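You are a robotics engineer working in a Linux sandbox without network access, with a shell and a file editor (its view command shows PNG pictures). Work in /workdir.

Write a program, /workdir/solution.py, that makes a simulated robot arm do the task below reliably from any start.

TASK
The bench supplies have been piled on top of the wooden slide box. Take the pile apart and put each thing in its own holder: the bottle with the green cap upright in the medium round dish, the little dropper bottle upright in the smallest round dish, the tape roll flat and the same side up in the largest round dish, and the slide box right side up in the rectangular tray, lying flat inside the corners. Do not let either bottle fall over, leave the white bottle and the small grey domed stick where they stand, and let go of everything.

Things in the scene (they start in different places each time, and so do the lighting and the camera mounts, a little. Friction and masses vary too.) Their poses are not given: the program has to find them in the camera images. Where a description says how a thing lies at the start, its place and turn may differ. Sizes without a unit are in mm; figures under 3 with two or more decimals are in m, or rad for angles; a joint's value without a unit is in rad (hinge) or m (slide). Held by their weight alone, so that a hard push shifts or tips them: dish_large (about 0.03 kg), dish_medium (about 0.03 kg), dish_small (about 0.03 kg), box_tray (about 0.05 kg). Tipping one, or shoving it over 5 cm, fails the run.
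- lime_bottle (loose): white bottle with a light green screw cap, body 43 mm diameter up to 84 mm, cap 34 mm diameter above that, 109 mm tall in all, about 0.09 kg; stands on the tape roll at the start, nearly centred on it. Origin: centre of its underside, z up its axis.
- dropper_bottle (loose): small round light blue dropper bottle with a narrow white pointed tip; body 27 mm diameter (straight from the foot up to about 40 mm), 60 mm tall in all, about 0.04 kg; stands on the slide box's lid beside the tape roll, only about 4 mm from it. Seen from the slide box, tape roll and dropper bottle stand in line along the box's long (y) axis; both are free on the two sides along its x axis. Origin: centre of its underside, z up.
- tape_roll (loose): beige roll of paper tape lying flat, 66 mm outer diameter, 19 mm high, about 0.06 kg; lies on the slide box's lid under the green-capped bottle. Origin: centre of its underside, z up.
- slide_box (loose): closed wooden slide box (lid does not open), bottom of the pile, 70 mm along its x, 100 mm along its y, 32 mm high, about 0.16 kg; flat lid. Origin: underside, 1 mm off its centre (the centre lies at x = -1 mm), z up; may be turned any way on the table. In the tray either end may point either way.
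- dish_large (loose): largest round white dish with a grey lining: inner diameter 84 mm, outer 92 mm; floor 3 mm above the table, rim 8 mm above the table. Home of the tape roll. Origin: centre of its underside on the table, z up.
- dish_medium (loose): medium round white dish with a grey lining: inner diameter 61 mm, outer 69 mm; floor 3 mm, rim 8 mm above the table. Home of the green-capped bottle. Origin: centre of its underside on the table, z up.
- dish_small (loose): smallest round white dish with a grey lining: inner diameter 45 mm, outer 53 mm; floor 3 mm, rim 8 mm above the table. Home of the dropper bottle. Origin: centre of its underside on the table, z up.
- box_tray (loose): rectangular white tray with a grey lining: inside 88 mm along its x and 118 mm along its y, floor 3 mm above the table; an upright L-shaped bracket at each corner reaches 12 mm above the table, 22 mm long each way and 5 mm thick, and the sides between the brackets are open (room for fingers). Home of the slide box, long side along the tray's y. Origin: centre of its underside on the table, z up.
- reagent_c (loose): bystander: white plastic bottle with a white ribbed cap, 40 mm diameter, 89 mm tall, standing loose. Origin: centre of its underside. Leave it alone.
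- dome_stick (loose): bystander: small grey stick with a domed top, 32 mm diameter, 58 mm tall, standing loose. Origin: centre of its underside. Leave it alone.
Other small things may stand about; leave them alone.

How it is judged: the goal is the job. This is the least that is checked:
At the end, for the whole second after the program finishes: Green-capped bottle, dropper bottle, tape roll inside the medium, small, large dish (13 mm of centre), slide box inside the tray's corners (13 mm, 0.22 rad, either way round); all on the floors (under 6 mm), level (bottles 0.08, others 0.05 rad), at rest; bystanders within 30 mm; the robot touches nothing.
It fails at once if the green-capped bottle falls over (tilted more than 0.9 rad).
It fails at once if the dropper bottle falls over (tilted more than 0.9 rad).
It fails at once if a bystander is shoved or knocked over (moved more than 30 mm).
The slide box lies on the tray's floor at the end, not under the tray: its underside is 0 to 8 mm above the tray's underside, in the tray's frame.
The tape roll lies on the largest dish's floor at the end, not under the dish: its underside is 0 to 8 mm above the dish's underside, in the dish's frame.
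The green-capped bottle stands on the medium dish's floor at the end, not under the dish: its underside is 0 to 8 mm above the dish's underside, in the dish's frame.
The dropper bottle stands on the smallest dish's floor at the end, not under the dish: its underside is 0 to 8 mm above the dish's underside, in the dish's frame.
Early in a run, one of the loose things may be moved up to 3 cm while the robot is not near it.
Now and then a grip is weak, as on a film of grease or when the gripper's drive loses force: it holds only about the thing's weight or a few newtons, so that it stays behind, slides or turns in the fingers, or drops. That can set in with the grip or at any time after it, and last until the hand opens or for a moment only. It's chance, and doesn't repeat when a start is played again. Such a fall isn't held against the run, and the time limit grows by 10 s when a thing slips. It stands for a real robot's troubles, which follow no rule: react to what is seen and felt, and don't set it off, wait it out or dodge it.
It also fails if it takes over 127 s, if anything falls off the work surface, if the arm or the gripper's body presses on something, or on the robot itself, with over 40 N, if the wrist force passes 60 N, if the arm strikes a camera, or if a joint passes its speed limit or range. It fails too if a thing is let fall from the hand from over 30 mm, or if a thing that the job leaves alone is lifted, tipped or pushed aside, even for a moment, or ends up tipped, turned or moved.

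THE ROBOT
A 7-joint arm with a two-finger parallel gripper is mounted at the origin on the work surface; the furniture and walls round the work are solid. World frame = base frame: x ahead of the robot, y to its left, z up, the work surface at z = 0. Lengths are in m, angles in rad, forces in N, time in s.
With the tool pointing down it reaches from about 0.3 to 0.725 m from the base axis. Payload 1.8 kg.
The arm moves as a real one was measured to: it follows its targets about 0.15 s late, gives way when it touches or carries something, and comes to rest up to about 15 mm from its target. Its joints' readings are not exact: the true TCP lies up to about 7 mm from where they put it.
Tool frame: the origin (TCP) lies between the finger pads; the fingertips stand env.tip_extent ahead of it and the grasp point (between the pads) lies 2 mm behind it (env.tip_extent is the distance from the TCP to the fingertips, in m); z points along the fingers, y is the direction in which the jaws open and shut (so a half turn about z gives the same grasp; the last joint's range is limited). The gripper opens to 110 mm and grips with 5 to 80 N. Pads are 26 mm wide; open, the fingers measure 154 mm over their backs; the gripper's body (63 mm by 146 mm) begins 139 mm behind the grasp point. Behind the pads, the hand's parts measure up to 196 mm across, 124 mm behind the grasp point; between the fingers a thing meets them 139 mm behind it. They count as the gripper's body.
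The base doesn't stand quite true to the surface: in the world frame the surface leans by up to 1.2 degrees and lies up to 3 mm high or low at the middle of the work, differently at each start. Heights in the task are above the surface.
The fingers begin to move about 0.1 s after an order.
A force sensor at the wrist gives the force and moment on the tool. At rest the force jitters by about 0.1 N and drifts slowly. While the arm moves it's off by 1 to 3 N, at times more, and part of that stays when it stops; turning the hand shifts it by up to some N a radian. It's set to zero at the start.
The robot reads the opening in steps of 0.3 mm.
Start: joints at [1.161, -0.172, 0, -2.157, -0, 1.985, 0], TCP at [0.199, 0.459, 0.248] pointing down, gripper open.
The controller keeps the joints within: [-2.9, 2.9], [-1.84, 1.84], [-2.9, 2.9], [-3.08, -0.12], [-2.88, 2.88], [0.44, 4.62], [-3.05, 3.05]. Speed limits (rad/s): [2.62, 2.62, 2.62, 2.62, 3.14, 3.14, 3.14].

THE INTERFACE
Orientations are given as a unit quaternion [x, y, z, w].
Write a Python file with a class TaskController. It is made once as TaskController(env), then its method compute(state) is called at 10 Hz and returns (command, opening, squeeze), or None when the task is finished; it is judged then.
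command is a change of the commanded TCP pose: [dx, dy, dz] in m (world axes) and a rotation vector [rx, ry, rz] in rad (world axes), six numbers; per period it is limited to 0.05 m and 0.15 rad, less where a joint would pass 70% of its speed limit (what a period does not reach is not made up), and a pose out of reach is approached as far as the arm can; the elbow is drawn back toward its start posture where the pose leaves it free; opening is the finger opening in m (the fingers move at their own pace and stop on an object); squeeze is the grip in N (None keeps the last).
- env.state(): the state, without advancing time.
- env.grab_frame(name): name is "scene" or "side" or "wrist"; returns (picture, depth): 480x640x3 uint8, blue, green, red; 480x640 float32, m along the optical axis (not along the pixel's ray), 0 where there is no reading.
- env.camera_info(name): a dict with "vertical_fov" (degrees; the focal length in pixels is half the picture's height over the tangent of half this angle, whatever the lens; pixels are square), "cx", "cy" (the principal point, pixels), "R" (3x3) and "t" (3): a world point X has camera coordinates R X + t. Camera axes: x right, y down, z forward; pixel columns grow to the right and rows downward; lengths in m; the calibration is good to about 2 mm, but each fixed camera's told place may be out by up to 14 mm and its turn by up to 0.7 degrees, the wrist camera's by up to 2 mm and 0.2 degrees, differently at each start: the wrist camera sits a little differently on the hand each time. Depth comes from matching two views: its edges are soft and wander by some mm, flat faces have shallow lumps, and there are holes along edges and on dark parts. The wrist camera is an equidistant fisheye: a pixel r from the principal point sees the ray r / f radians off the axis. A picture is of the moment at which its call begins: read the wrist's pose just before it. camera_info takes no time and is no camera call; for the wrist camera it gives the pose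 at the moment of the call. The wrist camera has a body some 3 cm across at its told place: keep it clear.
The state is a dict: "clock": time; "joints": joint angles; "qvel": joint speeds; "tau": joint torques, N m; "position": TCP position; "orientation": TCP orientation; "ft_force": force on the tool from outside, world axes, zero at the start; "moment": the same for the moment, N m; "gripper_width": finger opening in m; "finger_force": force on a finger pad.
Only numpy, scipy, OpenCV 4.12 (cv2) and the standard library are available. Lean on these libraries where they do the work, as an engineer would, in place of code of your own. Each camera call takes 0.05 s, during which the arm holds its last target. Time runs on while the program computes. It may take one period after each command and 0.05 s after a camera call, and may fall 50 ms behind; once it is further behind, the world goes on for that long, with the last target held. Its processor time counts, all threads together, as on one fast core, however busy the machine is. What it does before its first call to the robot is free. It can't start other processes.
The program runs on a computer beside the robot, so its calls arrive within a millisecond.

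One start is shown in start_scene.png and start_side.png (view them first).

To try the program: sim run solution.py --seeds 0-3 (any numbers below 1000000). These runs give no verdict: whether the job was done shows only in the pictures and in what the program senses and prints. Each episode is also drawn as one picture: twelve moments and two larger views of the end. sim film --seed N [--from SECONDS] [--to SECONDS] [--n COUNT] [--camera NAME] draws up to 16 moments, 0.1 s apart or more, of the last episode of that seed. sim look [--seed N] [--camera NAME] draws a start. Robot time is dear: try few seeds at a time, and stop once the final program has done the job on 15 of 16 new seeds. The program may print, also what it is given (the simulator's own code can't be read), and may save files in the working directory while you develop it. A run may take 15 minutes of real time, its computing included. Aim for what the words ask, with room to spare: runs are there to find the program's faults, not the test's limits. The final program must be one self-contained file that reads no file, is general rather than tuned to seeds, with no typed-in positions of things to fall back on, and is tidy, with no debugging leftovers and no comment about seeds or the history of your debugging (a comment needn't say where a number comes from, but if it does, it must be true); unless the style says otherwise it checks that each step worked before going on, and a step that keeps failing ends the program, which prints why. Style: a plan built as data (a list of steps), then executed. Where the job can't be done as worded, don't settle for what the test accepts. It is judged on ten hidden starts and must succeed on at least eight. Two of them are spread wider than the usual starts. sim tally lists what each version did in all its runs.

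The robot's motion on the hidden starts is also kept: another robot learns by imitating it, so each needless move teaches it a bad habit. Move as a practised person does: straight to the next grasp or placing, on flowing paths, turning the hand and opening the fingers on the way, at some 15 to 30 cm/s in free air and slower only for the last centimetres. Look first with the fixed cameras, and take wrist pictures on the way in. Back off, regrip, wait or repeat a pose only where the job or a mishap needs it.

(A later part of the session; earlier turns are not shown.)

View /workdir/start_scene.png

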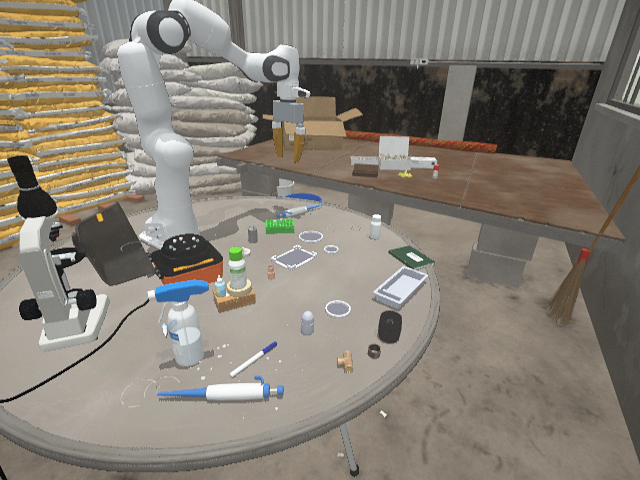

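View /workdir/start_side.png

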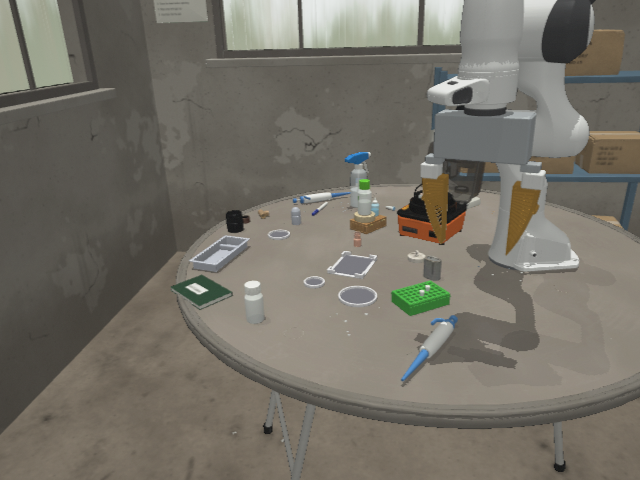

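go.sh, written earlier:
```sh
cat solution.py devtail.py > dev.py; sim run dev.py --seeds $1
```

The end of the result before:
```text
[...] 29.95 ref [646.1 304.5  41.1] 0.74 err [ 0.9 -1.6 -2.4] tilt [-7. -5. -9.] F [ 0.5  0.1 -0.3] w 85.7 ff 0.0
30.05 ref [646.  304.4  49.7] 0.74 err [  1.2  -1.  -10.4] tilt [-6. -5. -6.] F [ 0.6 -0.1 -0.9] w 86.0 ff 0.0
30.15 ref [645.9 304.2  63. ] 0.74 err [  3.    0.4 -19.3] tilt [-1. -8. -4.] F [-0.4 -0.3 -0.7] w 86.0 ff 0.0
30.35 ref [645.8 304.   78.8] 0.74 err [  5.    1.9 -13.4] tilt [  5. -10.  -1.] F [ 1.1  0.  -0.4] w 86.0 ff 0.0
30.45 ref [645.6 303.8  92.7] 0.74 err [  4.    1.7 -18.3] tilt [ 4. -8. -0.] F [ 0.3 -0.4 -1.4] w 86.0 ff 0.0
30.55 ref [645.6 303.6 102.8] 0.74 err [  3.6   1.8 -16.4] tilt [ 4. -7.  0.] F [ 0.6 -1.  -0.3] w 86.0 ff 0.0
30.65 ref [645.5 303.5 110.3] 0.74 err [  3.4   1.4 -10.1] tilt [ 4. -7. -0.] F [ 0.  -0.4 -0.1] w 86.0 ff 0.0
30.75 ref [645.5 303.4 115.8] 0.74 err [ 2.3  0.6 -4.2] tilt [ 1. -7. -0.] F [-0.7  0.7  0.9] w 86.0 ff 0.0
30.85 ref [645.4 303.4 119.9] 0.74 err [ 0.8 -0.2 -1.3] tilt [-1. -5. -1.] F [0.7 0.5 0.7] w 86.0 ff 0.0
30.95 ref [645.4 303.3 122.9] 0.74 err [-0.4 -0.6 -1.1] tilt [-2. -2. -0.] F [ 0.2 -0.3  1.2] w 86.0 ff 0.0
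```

```bash
cd /workdir; sh go.sh 1-6
```

```text
seed 1: ran (73.55 s, 4.9 s of it while the program computed)
  peaks (forces smoothed over 0.04 s; joint_speed as a share of its limit): {'wrist_N': 7.88, 'joint_speed': 0.41}
  printed:
    LOG log/155880
    12.1 placed green-capped bottle off 2.5 lvl 3.2 dyaw 0.000
    23.3 placed dropper bottle off 0.4 lvl 3.0 dyaw 0.000
    35.9 placed tape roll off 0.8 lvl 3.3 dyaw 0.000
    71.5 placed slide box off 1.6 lvl 4.0 dyaw 0.000
    Everything is in its holder.
seed 2: ran (44.96 s, 1.11 s of it while the program computed)
  peaks (forces smoothed over 0.04 s; joint_speed as a share of its limit): {'wrist_N': 8.13, 'joint_speed': 0.46}
  printed:
    LOG log/fa1391
    11.1 placed green-capped bottle off 1.8 lvl 3.5 dyaw 0.000
    22.1 placed dropper bottle off 1.7 lvl 2.2 dyaw 0.000
    32.8 placed tape roll off 1.5 lvl 3.5 dyaw 0.000
    43.0 placed slide box off 1.4 lvl 4.1 dyaw 0.017
    Everything is in its holder.
seed 3: ran (48.47 s, 1.42 s of it while the program computed)
  peaks (forces smoothed over 0.04 s; joint_speed as a share of its limit): {'wrist_N': 8.6, 'joint_speed': 0.41}
  printed:
    LOG log/d356a9
    9.8 placed green-capped bottle off 2.2 lvl 3.1 dyaw 0.000
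    18.6 placed dropper bottle off 0.7 lvl 2.8 dyaw 0.000
    35.0 placed tape roll off 1.2 lvl 3.5 dyaw 0.000
    46.5 placed slide box off 0.4 lvl 4.0 dyaw 0.000
    Everything is in its holder.
seed 4: ran (50.87 s, 1.67 s of it while the program computed)
  peaks (forces smoothed over 0.04 s; joint_speed as a share of its limit): {'wrist_N': 7.6, 'joint_speed': 0.45}
  printed:
    LOG log/f142c1
    12.0 placed green-capped bottle off 2.5 lvl 3.2 dyaw 0.000
    23.5 placed dropper bottle off 2.6 lvl 2.9 dyaw 0.000
    36.1 placed tape roll off 0.8 lvl 3.4 dyaw 0.000
    48.9 placed slide box off 0.3 lvl 4.0 dyaw 0.035
    Everything is in its holder.
seed 5: ran (47.39 s, 1.14 s of it while the program computed)
  peaks (forces smoothed over 0.04 s; joint_speed as a share of its limit): {'wrist_N': 7.94, 'joint_speed': 0.49}
  printed:
    LOG log/c4d5e7
    12.3 placed green-capped bottle off 3.4 lvl 3.8 dyaw 0.000
    23.6 placed dropper bottle off 0.8 lvl 2.5 dyaw 0.000
    36.8 placed tape roll off 1.4 lvl 3.6 dyaw 0.000
    45.4 placed slide box off 0.4 lvl 4.1 dyaw 0.000
    Everything is in its holder.
seed 6: ran (33.42 s, 0.87 s of it while the program computed)
  peaks (forces smoothed over 0.04 s; joint_speed as a share of its limit): {'wrist_N': 8.82, 'joint_speed': 0.4}
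  printed:
    LOG log/58a04a
    7.4 placed green-capped bottle off 1.8 lvl 3.5 dyaw 0.000
    14.2 placed dropper bottle off 2.0 lvl 3.0 dyaw 0.000
    23.2 placed tape roll off 2.2 lvl 3.6 dyaw 0.000
    31.4 placed slide box off 1.1 lvl 4.1 dyaw 0.000
    Everything is in its holder.
seed 1 drawn, picture: /workdir/pics/film_25_1.png
seed 2 drawn, picture: /workdir/pics/film_25_2.png
seed 3 drawn, picture: /workdir/pics/film_25_3.png
seed 4 drawn, picture: /workdir/pics/film_25_4.png
seed 5 drawn, picture: /workdir/pics/film_25_5.png
seed 6 drawn, picture: /workdir/pics/film_25_6.png
6 run
```

```bash
cd /workdir; grep -E 'ref|STEP' log/15*/log.txt | cut -c1-130 | sed -n '1,110p'; echo; grep -A150 'STEP pick .slide' log/15*/log.txt | cut -c1-130 | tail -90; for d in log/*; do echo $d; grep ref $d/log.txt | grep -o 'ff.*' | sort | uniq -c | sort -rn | head -5 | tr '\n' ' '; grep -o 'w [0-9.]* ff 30' $d/log.txt | uniq | tr '\n' ' '; done
```

```text
0.00 ref [199.2 458.7 246.5] 1.16 err [0. 0. 0.] tilt [0. 0. 0.] F [0. 0. 0.] w 110.5 ff 0.0
STEP pick [green-capped bottle]
0.54 ref [201.1 456.4 246.4] 1.16 err [-1.9  2.3  0.1] tilt [-3.  1. -0.] F [ 0.1  0.2 -0.1] w 110.5 ff 0.0
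0.64 ref [206.2 450.1 246.1] 1.16 err [-6.6  8.3  0.2] tilt [-3.  1. -1.] F [-0.6  0.5  0. ] w 110.5 ff 0.0
0.74 ref [215.  439.2 245.5] 1.16 err [-12.4  16.4  -0.5] tilt [-3.  2. -1.] F [-1.2  1.7 -1. ] w 110.5 ff 0.0
0.84 ref [227.5 423.8 244.6] 1.16 err [-16.7  23.8  -1.2] tilt [-6.  2. -2.] F [-1.5  1.4  0.2] w 110.5 ff 0.0
0.94 ref [243.5 404.1 243.5] 1.16 err [-19.5  29.8  -1. ] tilt [-8.  3. -4.] F [-1.4  1.9 -0.4] w 110.5 ff 0.0
1.04 ref [260.2 383.4 242.4] 1.16 err [-19.4  31.5  -0.2] tilt [-10.   4.  -6.] F [-1.1  0.5  2. ] w 110.5 ff 0.0
1.14 ref [277.  362.6 241.3] 1.16 err [-18.1  29.7   0.7] tilt [-9.  6. -8.] F [-1.6  0.5 -1.6] w 84.4 ff 0.0
1.24 ref [293.7 341.9 240.1] 1.16 err [-17.6  27.4   1.4] tilt [-7.  7. -9.] F [-0.3 -0.1 -0.3] w 69.1 ff 0.0
1.34 ref [310.5 321.2 239. ] 1.16 err [-18.4  26.1   1.7] tilt [-4.  7. -9.] F [1.  0.2 1.1] w 67.2 ff 0.0
1.44 ref [327.2 300.5 237.9] 1.16 err [-19.7  25.6   1.8] tilt [-1.  6. -9.] F [ 2.6  1.2 -1.3] w 66.9 ff 0.0
1.54 ref [344.  279.8 236.7] 1.16 err [-20.7  25.4   1.7] tilt [ 2.  5. -8.] F [-0.4  0.5  0.4] w 66.9 ff 0.0
1.64 ref [360.7 259.1 235.6] 1.16 err [-21.2  25.2   1.6] tilt [ 4.  4. -7.] F [-1.5  2.6 -1.1] w 66.9 ff 0.0
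1.79 ref [378.  238.3 234.5] 1.16 err [-15.9  16.9   1.1] tilt [ 7. -0. -8.] F [-0.3 -0.1  0.7] w 66.9 ff 0.0
1.89 ref [394.9 217.6 233.3] 1.16 err [-23.3  23.8   1.5] tilt [ 7. -2. -5.] F [-1.3  1.   1.3] w 66.9 ff 0.0
1.99 ref [411.7 196.9 232.2] 1.16 err [-26.8  27.1   2. ] tilt [ 5. -4. -2.] F [-1.3  1.5 -0.3] w 66.9 ff 0.0
2.14 ref [428.5 176.2 231.1] 1.16 err [-19.   16.5   2.1] tilt [ 6. -2. -4.] F [ 1.3  0.8 -0.6] w 66.9 ff 0.0
2.24 ref [445.3 155.5 229.9] 1.16 err [-23.8  22.2   2.2] tilt [ 5. -1. -3.] F [ 1.5  1.8 -0.9] w 66.9 ff 0.0
2.34 ref [462.  134.8 228.8] 1.16 err [-25.7  26.3   2.4] tilt [ 4. -5. -1.] F [-0.5  2.3  0.6] w 66.9 ff 0.0
2.49 ref [478.8 114.1 227.6] 1.16 err [-17.9  16.5   1.6] tilt [ 4. -9. -2.] F [ 1.7 -0.6 -0.2] w 66.9 ff 0.0
2.59 ref [495.5  93.4 226.5] 1.16 err [-23.3  23.2   1.7] tilt [ 6. -7. -1.] F [-0.3  2.1 -0.2] w 66.9 ff 0.0
2.69 ref [512.3  72.7 225.4] 1.16 err [-26.2  27.1   2.4] tilt [ 6. -8. -1.] F [-0.4  0.4  0.9] w 66.9 ff 0.0
2.84 ref [529.   52.1 224.2] 1.16 err [-19.4  16.6   2.5] tilt [ 5. -9. -3.] F [ 1.4 -2.   0.1] w 66.9 ff 0.0
2.94 ref [543.6  34.  222.6] 1.16 err [-21.5  20.2   2.7] tilt [  4. -10.  -2.] F [-1.1 -0.1  0.6] w 66.9 ff 0.0
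3.04 ref [554.1  21.1 218. ] 1.16 err [-18.   17.8   6.1] tilt [  4. -12.  -1.] F [-0.2 -0.9 -0.4] w 66.9 ff 0.0
3.19 ref [558.   15.9 209.6] 1.16 err [-3.8  1.6  9.6] tilt [  5. -11.  -1.] F [ 1.9 -2.  -0.7] w 66.9 ff 0.0
3.29 ref [559.5  14.  192.7] 1.16 err [-0.5 -1.6 19.9] tilt [ 3. -3. -0.] F [ 1.4 -0.1  0.4] w 66.9 ff 0.0
3.39 ref [559.5  13.9 171.3] 1.16 err [ 1.1 -1.1 29.5] tilt [1. 4. 3.] F [ 0.9 -0.9  1.4] w 66.9 ff 0.0
3.49 ref [559.4  14.  154.3] 1.16 err [ 1.4  0.2 27.4] tilt [-0.  9.  5.] F [ 0.1 -0.4 -0.5] w 66.9 ff 0.0
3.59 ref [559.4  14.  141.7] 1.16 err [ 0.4  0.4 17.6] tilt [-3. 14.  6.] F [-0.2  0.2 -2.7] w 66.9 ff 0.0
3.69 ref [559.4  14.  132.3] 1.16 err [-0.1 -0.3  8.2] tilt [-5. 15.  6.] F [-0.9 -0.3 -2.3] w 66.9 ff 0.0
3.79 ref [559.4  14.  125.3] 1.16 err [ 0.5 -1.   3.3] tilt [-7. 13.  4.] F [ 1.   0.3 -1. ] w 66.9 ff 0.0
3.89 ref [559.4  14.  120.1] 1.16 err [ 1.3 -1.2  2. ] tilt [-6.  9.  2.] F [-0.1 -0.1 -0.6] w 66.9 ff 0.0
3.99 ref [559.4  14.  116.3] 1.16 err [ 1.5 -1.2  2.5] tilt [-5.  5.  1.] F [-0.5  0.2 -0.3] w 66.9 ff 0.0
4.09 ref [559.4  14.  113.3] 1.16 err [ 1.5 -1.1  3. ] tilt [-3.  1.  1.] F [ 0.3  0.3 -0.4] w 66.9 ff 0.0
4.19 ref [559.4  14.  113.3] 1.16 err [ 1.2 -0.8  0.8] tilt [-2. -1.  1.] F [-0.  -0.2 -0.2] w 66.9 ff 0.0
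4.29 ref [559.4  14.  113.3] 1.16 err [ 0.1 -0.3 -0.5] tilt [0. 1. 1.] F [ 0.1  0.3 -0.2] w 66.9 ff 0.0
4.39 ref [559.4  14.  113.3] 1.16 err [ 0.   0.3 -0.4] tilt [2. 1. 2.] F [-0.   0.2  0.3] w 51.0 ff 0.0
4.49 ref [559.4  14.  113.3] 1.16 err [ 0.1  0.8 -0.2] tilt [4. 1. 2.] F [-0.5  0.2  0.5] w 40.5 ff 30.0
4.59 ref [559.4  14.  113.3] 1.16 err [ 0.1  0.9 -0.2] tilt [6. 1. 2.] F [ 0.2 -0.3  0.6] w 40.5 ff 30.0
4.69 ref [559.4  14.  116.9] 1.16 err [ 0.1  0.8 -3.7] tilt [6. 1. 2.] F [ 0.3 -0.6 -0.4] w 40.5 ff 30.0
4.79 ref [559.5  14.  126.7] 1.16 err [  0.3   1.1 -12.9] tilt [ 7. -0.  4.] F [-0.5 -0.1 -1.7] w 40.5 ff 30.0
4.89 ref [559.7  14.1 141.3] 1.16 err [  1.6   1.6 -22.8] tilt [ 7. -4.  8.] F [ 0.2 -0.1 -3. ] w 40.5 ff 30.0
STEP place [green-capped bottle] [medium dish]
5.04 ref [559.7  14.1 158.8] 1.16 err [  3.9   2.3 -21.8] tilt [ 8. -8.  9.] F [-0.5  0.4 -0.9] w 40.5 ff 30.0
5.14 ref [559.7  14.1 182.3] 1.16 err [  3.8   2.3 -30.6] tilt [ 9. -9.  9.] F [ 0.4 -0.5 -1.6] w 40.5 ff 30.0
5.29 ref [559.7  14.1 208.2] 1.16 err [  3.5   2.3 -27.4] tilt [  9. -10.   8.] F [-0.5 -0.9 -0.9] w 40.5 ff 30.0
5.39 ref [559.7  14.1 235.1] 1.16 err [  2.6   2.3 -34.8] tilt [ 10. -10.   8.] F [-1.4 -0.4 -3.8] w 40.5 ff 30.0
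5.49 ref [559.7  14.1 262.1] 1.16 err [  2.1   2.2 -37.8] tilt [  9. -11.   8.] F [ 0.5  0.2 -2.2] w 40.5 ff 30.0
5.64 ref [559.6  13.9 289.1] 1.16 err [  1.9   2.4 -23.9] tilt [ 10. -16.   8.] F [1.7 0.7 0.1] w 40.5 ff 30.0
5.74 ref [559.5  14.3 313.2] 1.16 err [  0.2   1.7 -27.9] tilt [ 10. -15.   7.] F [-0.7  1.1 -2. ] w 40.5 ff 30.0
5.84 ref [559.1  17.4 330.9] 1.16 err [ -0.3  -1.7 -24.7] tilt [  9. -13.   7.] F [ 0.4 -0.1 -1.2] w 40.5 ff 30.0
5.99 ref [558.5  28.5 345.3] 1.16 err [  0.  -10.1  -9.7] tilt [  9. -15.   7.] F [-0.9 -1.7  0.8] w 40.5 ff 30.0
6.09 ref [556.7  45.5 350.6] 1.16 err [  0.3 -20.9  -4.4] tilt [  8. -12.   7.] F [ 0.1 -1.1 -0.3] w 40.5 ff 30.0
6.19 ref [554.4  65.  347.7] 1.16 err [  1.3 -26.5   5.4] tilt [ 7. -8.  7.] F [-0.1  0.4  0.5] w 40.5 ff 30.0
6.34 ref [552.7  79.1 336.5] 1.16 err [  0.3 -11.9  15.8] tilt [ 5. -5.  7.] F [-1.2  2.  -1.2] w 40.5 ff 30.0
6.44 ref [551.2  91.2 316.2] 1.16 err [ -1.5 -12.3  29.8] tilt [3. 3. 6.] F [0.5 0.9 0.9] w 40.5 ff 30.0
6.54 ref [549.7 102.9 292. ] 1.16 err [ -1.3 -15.2  39.3] tilt [1. 7. 3.] F [-0.2  0.5  1.1] w 40.5 ff 30.0
6.69 ref [548.9 113.7 267.3] 1.16 err [ -2.1 -10.7  28.1] tilt [-2. 15.  2.] F [-1.6 -1.1 -0.8] w 40.5 ff 30.0
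6.79 ref [548.1 121.5 241.6] 1.16 err [ -1.5 -10.4  33.3] tilt [-4. 17.  2.] F [-1.1  0.1 -1.9] w 40.5 ff 30.0
6.89 ref [547.6 126.4 215.1] 1.16 err [-0.3 -7.6 37.3] tilt [-4. 15.  1.] F [ 0.6 -0.9 -0.7] w 40.5 ff 30.0
7.04 ref [546.6 128.1 184. ] 1.16 err [-0.  -0.8 29.4] tilt [-7. 17.  2.] F [ 0.7  1.8 -2.7] w 40.5 ff 30.0
7.14 ref [545.8 131.1 155.6] 1.16 err [ 0.9 -2.9 36.5] tilt [-7. 16.  1.] F [0.4 1.7 0.4] w 40.5 ff 30.0
7.24 ref [545.4 133.2 131.7] 1.16 err [ 0.3 -4.7 35.2] tilt [-7. 13.  1.] F [-0.2 -1.5 -1.7] w 40.5 ff 30.0
7.39 ref [545.4 133.2 157.9] 1.16 err [ -2.8  -1.9 -29.3] tilt [-8. 13.  1.] F [-1.3 -0.8 -6.5] w 40.5 ff 30.0
7.49 ref [545.4 133.2 184.9] 1.16 err [ -1.2  -0.7 -56.9] tilt [-9. 14.  2.] F [-0.7 -1.2 -6.1] w 40.5 ff 30.0
7.59 ref [545.4 133.2 211.8] 1.16 err [  6.1   1.3 -55.5] tilt [-4.  1.  2.] F [-0.1 -0.2 -4.3] w 40.5 ff 30.0
7.74 ref [544.8 133.4 237.4] 1.16 err [  8.6   2.1 -23.6] tilt [  2. -15.   3.] F [-0.3 -1.2  5.3] w 40.5 ff 30.0
7.84 ref [544.5 133.5 257. ] 1.15 err [  3.6   1.  -20.2] tilt [  4. -16.  12.] F [-1.7  1.4  1.1] w 40.5 ff 30.0
7.94 ref [544.4 133.5 269. ] 1.12 err [  0.2   0.2 -15.6] tilt [  4. -12.  37.] F [ 0.3 -0.5  1.1] w 40.5 ff 30.0
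8.09 ref [544.3 134.1 274.4] 1.05 err [-0.1 -0.5 -3.2] tilt [  4. -10.  75.] F [-0.3  0.5  0.5] w 40.5 ff 30.0
8.19 ref [544.2 134.3 275.6] 0.96 err [-0.5 -0.8 -0.3] tilt [  4.  -7. 135.] F [-0.2  1.  -1.2] w 40.5 ff 30.0
8.29 ref [544.1 134.4 275.7] 0.84 err [-0.8 -1.   0.5] tilt [  3.  -2. 185.] F [-1.3  0.4  0.2] w 40.5 ff 30.0
8.44 ref [544.1 134.  275.3] 0.72 err [ 0.7 -0.2 -1.1] tilt [  2.   3. 171.] F [-0.1  0.1 -1.3] w 40.5 ff 30.0
8.54 ref [544.  133.8 272.5] 0.59 err [ 0.9 -0.   0.2] tilt [  2.   6. 199.] F [-0.2  0.8 -2. ] w 40.5 ff 30.0
8.64 ref [543.9 133.7 265.9] 0.47 err [0.7 0.  6.3] tilt [  2.   7. 202.] F [-0.6  0.1 -0.4] w 40.5 ff 30.0
8.79 ref [543.9 133.6 257.7] 0.36 err [-0.8 -0.2  9.7] tilt [  0.  10. 152.] F [ 0.  -0.5 -1.2] w 40.5 ff 30.0
8.89 ref [543.9 133.5 249.5] 0.24 err [-1.2 -0.2 12.4] tilt [  1.   9. 172.] F [-1.6 -1.2 -1.5] w 40.5 ff 30.0
8.99 ref [543.8 133.4 241.2] 0.12 err [-1.3 -0.2 12.6] tilt [  1.   8. 175.] F [-1.3 -1.  -0.9] w 40.5 ff 30.0
9.14 ref [544.2 134.4 232.9] 0.01 err [-1.1 -0.8  6.8] tilt [ -0.   7. 131.] F [-1.4  0.4 -1. ] w 40.5 ff 30.0
9.24 ref [544.3 134.8 224.7] -0.11 err [-0.4 -0.1  8.3] tilt [ -0.   6. 152.] F [-0.2  0.1 -0. ] w 40.5 ff 30.0
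9.34 ref [544.3 134.9 216.4] -0.23 err [-0.   1.1  9.8] tilt [  0.   3. 158.] F [-1.8 -0.6 -0.7] w 40.5 ff 30.0
9.49 ref [544.7 134.7 208.1] -0.34 err [-0.8  2.1  6.9] tilt [ -0.   2. 117.] F [-2.   1.  -2.6] w 40.5 ff 30.0
9.59 ref [544.9 134.5 199.9] -0.46 err [-0.8  2.3  9.5] tilt [ -0.   2. 141.] F [-1.8  1.   0.2] w 40.5 ff 30.0
9.69 ref [544.9 134.4 191.5] -0.58 err [-0.8  2.3 11.2] tilt [ -0.   1. 148.] F [-0.3  0.4  0.2] w 40.5 ff 30.0
9.84 ref [545.1 135.3 182.8] -0.67 err [-1.3  1.   8. ] tilt [-3.  3. 92.] F [-1.4 -0.2 -0.2] w 40.5 ff 30.0
9.94 ref [545.1 135.7 171.4] -0.73 err [-1.   0.6 13. ] tilt [-3.  3. 68.] F [-1.6  0.5 -1.2] w 40.5 ff 30.0
10.04 ref [545.1 135.8 153.8] -0.75 err [-0.7  0.5 22.4] tilt [-4.  3. 19.] F [-0.2  0.4  0.8] w 40.5 ff 30.0
10.19 ref [545.4 135.9 131.3] -0.76 err [-1.7  0.  24.1] tilt [ -6.   4. -38.] F [-1.8  1.8  0.6] w 40.5 ff 30.0
10.29 ref [545.5 136.  113.7] -0.76 err [-1.7 -0.1 26. ] tilt [ -6.   4. -42.] F [ 0.5 -0.6  0.6] w 40.5 ff 30.0
10.39 ref [545.6 136.  100.6] -0.76 err [-1.9 -0.4 20.1] tilt [ -7.   4. -42.] F [-1.3  0.5 -0.9] w 40.5 ff 30.0
10.54 ref [545.7 136.   90.9] -0.76 err [-1.9 -0.7  4.9] tilt [ -8.   5. -42.] F [-2.2 -0.1 -3.7] w 40.5 ff 30.0
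10.64 ref [545.8 136.   83.7] -0.76 err [-0.4 -0.5  4.4] tilt [ -8.   3. -42.] F [-1.5  0.2 -1.8] w 40.5 ff 30.0
10.74 ref [545.8 136.   78.5] -0.76 err [ 0.7 -0.3  5. ] tilt [ -7.  -1. -42.] F [-1.4  0.9 -1.2] w 40.5 ff 30.0
10.84 ref [545.8 136.   74.5] -0.76 err [ 0.8 -0.3  4.9] tilt [ -7.  -3. -42.] F [-2.2  1.4 -0.6] w 40.5 ff 30.0
10.94 ref [545.8 136.   71.6] -0.76 err [ 0.5 -0.5  4.3] tilt [ -7.  -3. -41.] F [-1.6  1.4 -0.3] w 40.5 ff 30.0
11.04 ref [545.8 136.   69.1] -0.76 err [ 0.3 -0.5  3.7] tilt [ -7.  -4. -39.] F [-2.3  0.3 -0.5] w 40.5 ff 30.0
11.14 ref [545.8 136.   66.6] -0.76 err [ 0.3 -0.6  3.6] tilt [ -7.  -4. -34.] F [-1.7  0.8 -1.4] w 40.5 ff 30.0
11.24 ref [545.8 136.   64.1] -0.76 err [ 0.5 -0.8  4. ] tilt [ -7.  -4. -26.] F [-1.8  1.2 -0.8] w 40.5 ff 30.0
11.34 ref [545.7 136.   61.6] -0.76 err [ 0.7 -1.1  4.3] tilt [ -7.  -3. -19.] F [-1.8  1.5 -0.7] w 40.5 ff 30.0
11.44 ref [545.7 136.   59.1] -0.76 err [ 1.1 -1.4  5.4] tilt [ -6.  -3. -12.] F [-2.2 -0.2  2.8] w 40.5 ff 30.0
11.54 ref [545.7 136.   63.4] -0.76 err [ 1.3 -1.5  0.9] tilt [-6. -4. -5.] F [-2.1  0.3  3.9] w 40.5 ff 30.0
11.64 ref [545.7 136.   63.4] -0.76 err [ 1.4 -1.5  1.1] tilt [-6. -4. -5.] F [-1.6  0.7  0.1] w 40.5 ff 30.0
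11.74 ref [545.7 136.   63.4] -0.76 err [ 1.4 -1.4  1.1] tilt [-5. -4. -5.] F [-1.2  0.6  0.1] w 55.6 ff 0.0
11.84 ref [545.8 136.   66.6] -0.76 err [ 1.4 -1.4 -2.1] tilt [-6. -4. -5.] F [-1.8  0.3  0.3] w 58.6 ff 0.0
11.94 ref [545.8 136.   75.2] -0.76 err [  1.6  -0.9 -10.3] tilt [-5. -5. -3.] F [-1.7  0.3 -0.5] w 58.9 ff 0.0
12.04 ref [545.9 136.1  88.4] -0.76 err [  2.8  -0.2 -19.8] tilt [-4. -6. -0.] F [-1.1  0.8 -1.3] w 58.9 ff 0.0
STEP pick [dropper bottle]
12.19 ref [545.9 136.1 104.6] -0.76 err [  5.1   0.3 -19.9] tilt [-3. -7.  2.] F [-2.3  1.5  1. ] w 58.9 ff 0.0

40.27 ref [551.6  29.6  48. ] -1.00 err [-3.6 -2.7  3.3] tilt [-15.  -4. -18.] F [-0.9  1.1 -0.7] w 93.9 ff 0.0
40.38 ref [551.5  29.6  40.8] -1.00 err [-2.3 -2.   5.9] tilt [-14.  -6. -23.] F [-1.5  0.8  0.6] w 93.9 ff 0.0
40.48 ref [551.4  29.6  35.5] -1.00 err [-1.6 -1.2  7.5] tilt [-12.  -6. -25.] F [-1.8  0.8  0.3] w 93.9 ff 0.0
40.58 ref [551.4  29.6  31.6] -1.00 err [-1.1 -0.8  7. ] tilt [-10.  -6. -24.] F [-2.   0.9 -0.7] w 93.9 ff 0.0
40.67 ref [551.4  29.6  28.6] -1.00 err [-0.6 -0.8  5.3] tilt [ -8.  -4. -20.] F [-2.   0.4 -0.5] w 93.9 ff 0.0
40.77 ref [551.4  29.6  28.6] -0.99 err [-0.2 -0.9  1.1] tilt [ -6.  -2. -15.] F [-1.4  1.7  0.2] w 93.9 ff 0.0
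40.88 ref [551.4  29.6  28.6] -0.99 err [-0.1 -1.3 -1.4] tilt [ -5.   1. -10.] F [-1.8  1.2  0.2] w 93.9 ff 0.0
40.98 ref [551.4  29.6  28.6] -0.99 err [ 0.2 -1.2 -1.6] tilt [-4.  1. -6.] F [-1.   1.   0.8] w 78.0 ff 0.0
41.08 ref [551.4  29.6  28.6] -0.99 err [ 0.2 -1.  -1.6] tilt [-3.  1. -5.] F [-1.3  1.   0.1] w 67.8 ff 30.0
41.17 ref [551.4  29.6  28.6] -0.99 err [ 0.2 -0.8 -1.7] tilt [-3.  1. -5.] F [-1.6  0.2  1.5] w 67.8 ff 30.0
41.27 ref [551.4  29.6  32.1] -0.99 err [ 0.2 -0.7 -5.2] tilt [-1.  1. -6.] F [-1.9  0.2  1.8] w 68.8 ff 16.3
41.38 ref [551.5  29.7  42. ] -0.99 err [  0.4  -0.4 -14.7] tilt [ 0.  1. -6.] F [-2.2  0.7 -0.9] w 68.8 ff 16.1
41.48 ref [551.6  29.7  56.6] -0.99 err [  2.    0.7 -25.2] tilt [ 2. -2. -5.] F [-2.3  0.3 -1.2] w 68.8 ff 16.1
  FRAME 83 wrist 41.48
    HOLD [-0.9 -0.7 24.2] tw 0.005 
    cpu 0.065 obst 20734
STEP place [slide box] [tray]
41.62 ref [551.6  29.7  74.1] -0.99 err [  6.    1.8 -24.4] tilt [ 4. -5.  1.] F [-1.4  0.3 -2.7] w 68.8 ff 16.1
41.73 ref [551.6  29.7  97.5] -0.99 err [  6.5   1.5 -32.9] tilt [ 4. -6.  6.] F [-2.4  1.7 -1.8] w 68.8 ff 16.1
  FRAME 84 wrist 41.73
    SEE tray OLD [564.7 291.6   1.3] yaw 1.43 lvl 0.0 sc 0.35
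    HOLD [-0.9 -0.3 24.2] tw -0.006 
    cpu 0.120 obst 20740
41.93 ref [551.9  29.7 124.5] -0.99 err [  5.1   1.8 -21.9] tilt [ 6. -7.  4.] F [-1.6  1.8  0.7] w 68.8 ff 16.1
42.03 ref [552.   29.6 151.6] -0.99 err [  2.8   1.6 -36.3] tilt [ 6. -4.  5.] F [-2.4  0.9 -3.6] w 68.8 ff 16.1
42.13 ref [552.1  29.6 178.7] -0.98 err [  3.4   1.6 -42.8] tilt [ 6. -3.  7.] F [-3.3  0.7 -2.4] w 68.8 ff 16.1
  FRAME 85 wrist 42.13
    SEE tray OLD [564.7 291.6   1.3] yaw 1.43 lvl 0.0 sc 0.35
    HOLD [-0.2 -0.9 24.2] tw 0.000 
    cpu 0.123 obst 20727
42.34 ref [551.8  30.  205.8] -0.99 err [  4.4   2.  -16.7] tilt [ 11. -11.  13.] F [-0.6  1.   1.4] w 68.8 ff 16.1
42.44 ref [551.7  30.2 232.8] -0.99 err [  1.    1.5 -32.2] tilt [10. -7. 14.] F [-2.8  0.5 -2.8] w 68.8 ff 16.1
42.54 ref [551.6  30.3 259.9] -0.99 err [  0.8   1.6 -40.9] tilt [ 8. -4. 13.] F [-1.5  2.7 -1.8] w 68.8 ff 16.1
  FRAME 86 wrist 42.54
    SEE tray OLD [564.7 291.6   1.3] yaw 1.43 lvl 0.0 sc 0.35
    HOLD [-0.9 -1.6 24.1] tw -0.001 
    cpu 0.115 obst 20653
42.75 ref [551.2  30.  287. ] -0.99 err [  2.3   2.2 -17.1] tilt [  8. -12.  10.] F [-1.4  1.7  1.9] w 68.8 ff 16.1
42.85 ref [551.   30.9 310.9] -0.99 err [ -0.3   0.4 -29.6] tilt [ 7. -7. 12.] F [-2.4 -0.1 -3.2] w 68.8 ff 16.1
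42.95 ref [551.2  35.8 327.8] -1.01 err [ -0.6  -4.5 -28.5] tilt [ 5. -5. 24.] F [-1.6  0.1 -2.7] w 68.8 ff 16.1
  FRAME 87 wrist 42.95
    SEE tray OLD [564.7 291.6   1.3] yaw 1.43 lvl 0.0 sc 0.35
    HOLD [-1.2 -0.7 24.3] tw -0.013 
    cpu 0.113 obst 20624
43.16 ref [552.2  47.  338.8] -1.03 err [-1.5 -8.1 -2.1] tilt [  5. -10.  36.] F [-2.6  0.7  1.4] w 68.8 ff 16.1
43.26 ref [553.3  65.5 346.7] -1.08 err [ -3.8 -22.1  -6.4] tilt [ 4. -5. 70.] F [-2.4 -0.9 -2.4] w 68.8 ff 16.1
43.36 ref [554.5  88.1 351.6] -1.14 err [ -3.9 -33.1  -7. ] tilt [  3.  -3. 100.] F [-2.6 -1.3  0.3] w 68.8 ff 16.1
  FRAME 88 wrist 43.36
    SEE tray OLD [564.7 291.6   1.3] yaw 1.43 lvl 0.0 sc 0.35
    HOLD [-2.2 -0.5 28.2] tw -0.025 
    cpu 0.119 obst 20615
43.57 ref [555.7 110.6 355.2] -1.20 err [ -2.2 -16.   -1.7] tilt [ 1. -3. 80.] F [-3.2  3.1 -0.2] w 68.8 ff 16.1
43.67 ref [556.8 133.4 356.2] -1.26 err [ -2.5 -30.4  -1.8] tilt [  1.  -0. 102.] F [-1.2 -2.2 -0.7] w 68.8 ff 16.1
43.77 ref [558.  156.5 356.1] -1.32 err [ -2.2 -37.1   0.2] tilt [  2.  -1. 112.] F [-2.4 -0.8  1. ] w 68.8 ff 16.1
  FRAME 89 wrist 43.77
    SEE tray OLD [564.7 291.6   1.3] yaw 1.43 lvl 0.0 sc 0.35
    HOLD [-2.2 -0.5 28.2] tw -0.025 
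    cpu 0.115 obst 20545
43.98 ref [559.  179.5 354.2] -1.38 err [ -3.2 -15.2   2. ] tilt [ 3. -1. 84.] F [-1.9  3.8 -1.1] w 68.8 ff 16.1
44.08 ref [560.1 201.9 350.4] -1.44 err [ -2.3 -29.9   4.4] tilt [  4.  -1. 103.] F [-2.  -2.5 -0.2] w 68.8 ff 16.1
44.17 ref [560.9 219.1 342.7] -1.49 err [ -2.2 -31.4  10.2] tilt [ 5. -0. 94.] F [-1.5 -1.5  0.9] w 68.8 ff 16.1
  FRAME 90 wrist 44.17
    SEE tray OLD [564.7 291.6   1.3] yaw 1.43 lvl 0.0 sc 0.35
    HOLD [-2.2 -0.5 28.2] tw -0.025 
    cpu 0.113 obst 20469
44.38 ref [561.5 231.2 327.7] -1.52 err [-4.7 -5.1 13. ] tilt [ 2.  8. 45.] F [-3.   5.  -0.8] w 68.8 ff 16.1
44.48 ref [562.  241.6 304.7] -1.55 err [ -3.  -12.1  29. ] tilt [ 1. 10. 45.] F [-1.8  0.4  0.5] w 68.8 ff 16.1
44.58 ref [562.5 251.4 280.2] -1.58 err [ -0.8 -16.   38.3] tilt [ 2. 10. 40.] F [-0.9 -0.9  1.1] w 68.8 ff 16.1
  FRAME 91 wrist 44.58
    SEE tray OLD [564.7 291.6   1.3] yaw 1.43 lvl 0.0 sc 0.35
    HOLD [-0.7 -0.8 24.4] tw -0.013 
    cpu 0.117 obst 20443
44.79 ref [562.8 261.2 252.9] -1.61 err [-1.3 -6.5 18.6] tilt [-3. 19. 27.] F [-0.8  1.8 -3.2] w 68.8 ff 16.1
44.89 ref [563.1 268.1 226. ] -1.63 err [-0.3 -9.  34. ] tilt [-2. 16. 28.] F [-0.8  0.8  0.9] w 68.8 ff 16.1
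44.99 ref [563.3 273.1 199.2] -1.65 err [-0.5 -8.3 41.5] tilt [-0. 13. 19.] F [-2.  -0.3 -0.3] w 68.8 ff 16.1
  FRAME 92 wrist 44.99
    SEE tray new [572.7 274.5   1.4] yaw 3.02 lvl 0.0 sc 0.24
    HOLD [-0.1 -0.4 25.6] tw -0.013 
    cpu 0.118 obst 20434
45.20 ref [564.  273.2 191.3] -1.53 err [-3.2  1.3 -2.2] tilt [  -7.   16. -125.] F [-2.1  3.5 -4.8] w 68.8 ff 16.1
45.30 ref [564.8 273.3 183.4] -1.41 err [-1.5  1.8  1. ] tilt [  -7.   12. -205.] F [-1.   3.  -2.9] w 68.5 ff 16.1
45.40 ref [565.5 273.4 175.5] -1.29 err [0.8 0.6 8.8] tilt [  -4.    6. -231.] F [-1.8  1.3  0.5] w 68.5 ff 16.1
  FRAME 93 wrist 45.40
    SEE tray new [568.6 275.5   1.5] yaw 3.04 lvl 0.0 sc 0.25
    HOLD [-0.4 -0.5 30. ] tw -0.014 
    cpu 0.118 obst 20474
45.60 ref [564.  274.  170.4] -1.16 err [ 3.8 -4.   6.6] tilt [   0.    2. -185.] F [-0.6 -0.5 -1.2] w 68.5 ff 16.1
45.70 ref [563.9 274.3 163.6] -1.04 err [ 2.8 -3.4 10.4] tilt [   2.    2. -223.] F [-2.   0.5 -1.3] w 68.5 ff 16.1
45.80 ref [564.3 274.4 156.1] -0.92 err [ 0.6 -2.1 13.5] tilt [   4.    3. -229.] F [-2.   0.9 -0.9] w 68.5 ff 16.1
  FRAME 94 wrist 45.80
log/155880
    340 ff 30.0     172 ff 0.0      83 ff 16.1       1 ff 16.3       1 ff 0.1 w 40.5 ff 30 w 24.3 ff 30 w 62.0 ff 30 w 67.8 ff 30 w 67.2 ff 30 log/2e53c2
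    138 ff 30.0     138 ff 0.0 w 40.5 ff 30 w 24.3 ff 30 w 62.0 ff 30 w 67.8 ff 30 log/58a04a
    150 ff 0.0     134 ff 30.0 w 40.5 ff 30 w 24.3 ff 30 w 62.0 ff 30 w 68.2 ff 30 log/c4d5e7
    220 ff 30.0     181 ff 0.0       2 ff 30.1       1 ff 5.2       1 ff 4.2 w 40.5 ff 30 w 24.3 ff 30 w 62.3 ff 30 w 68.2 ff 30 log/d356a9
    211 ff 30.0     201 ff 0.0 w 40.5 ff 30 w 24.3 ff 30 w 62.0 ff 30 w 67.8 ff 30 log/f142c1
    258 ff 30.0     169 ff 0.0       1 ff 2.0       1 ff 0.3       1 ff 0.2 w 40.5 ff 30 w 24.3 ff 30 w 62.0 ff 30 w 67.8 ff 30 log/fa1391
    187 ff 0.0     139 ff 30.0      53 ff 29.9       1 ff 1.4       1 ff 0.5 w 40.5 ff 30 w 24.3 ff 30 w 62.0 ff 30
```

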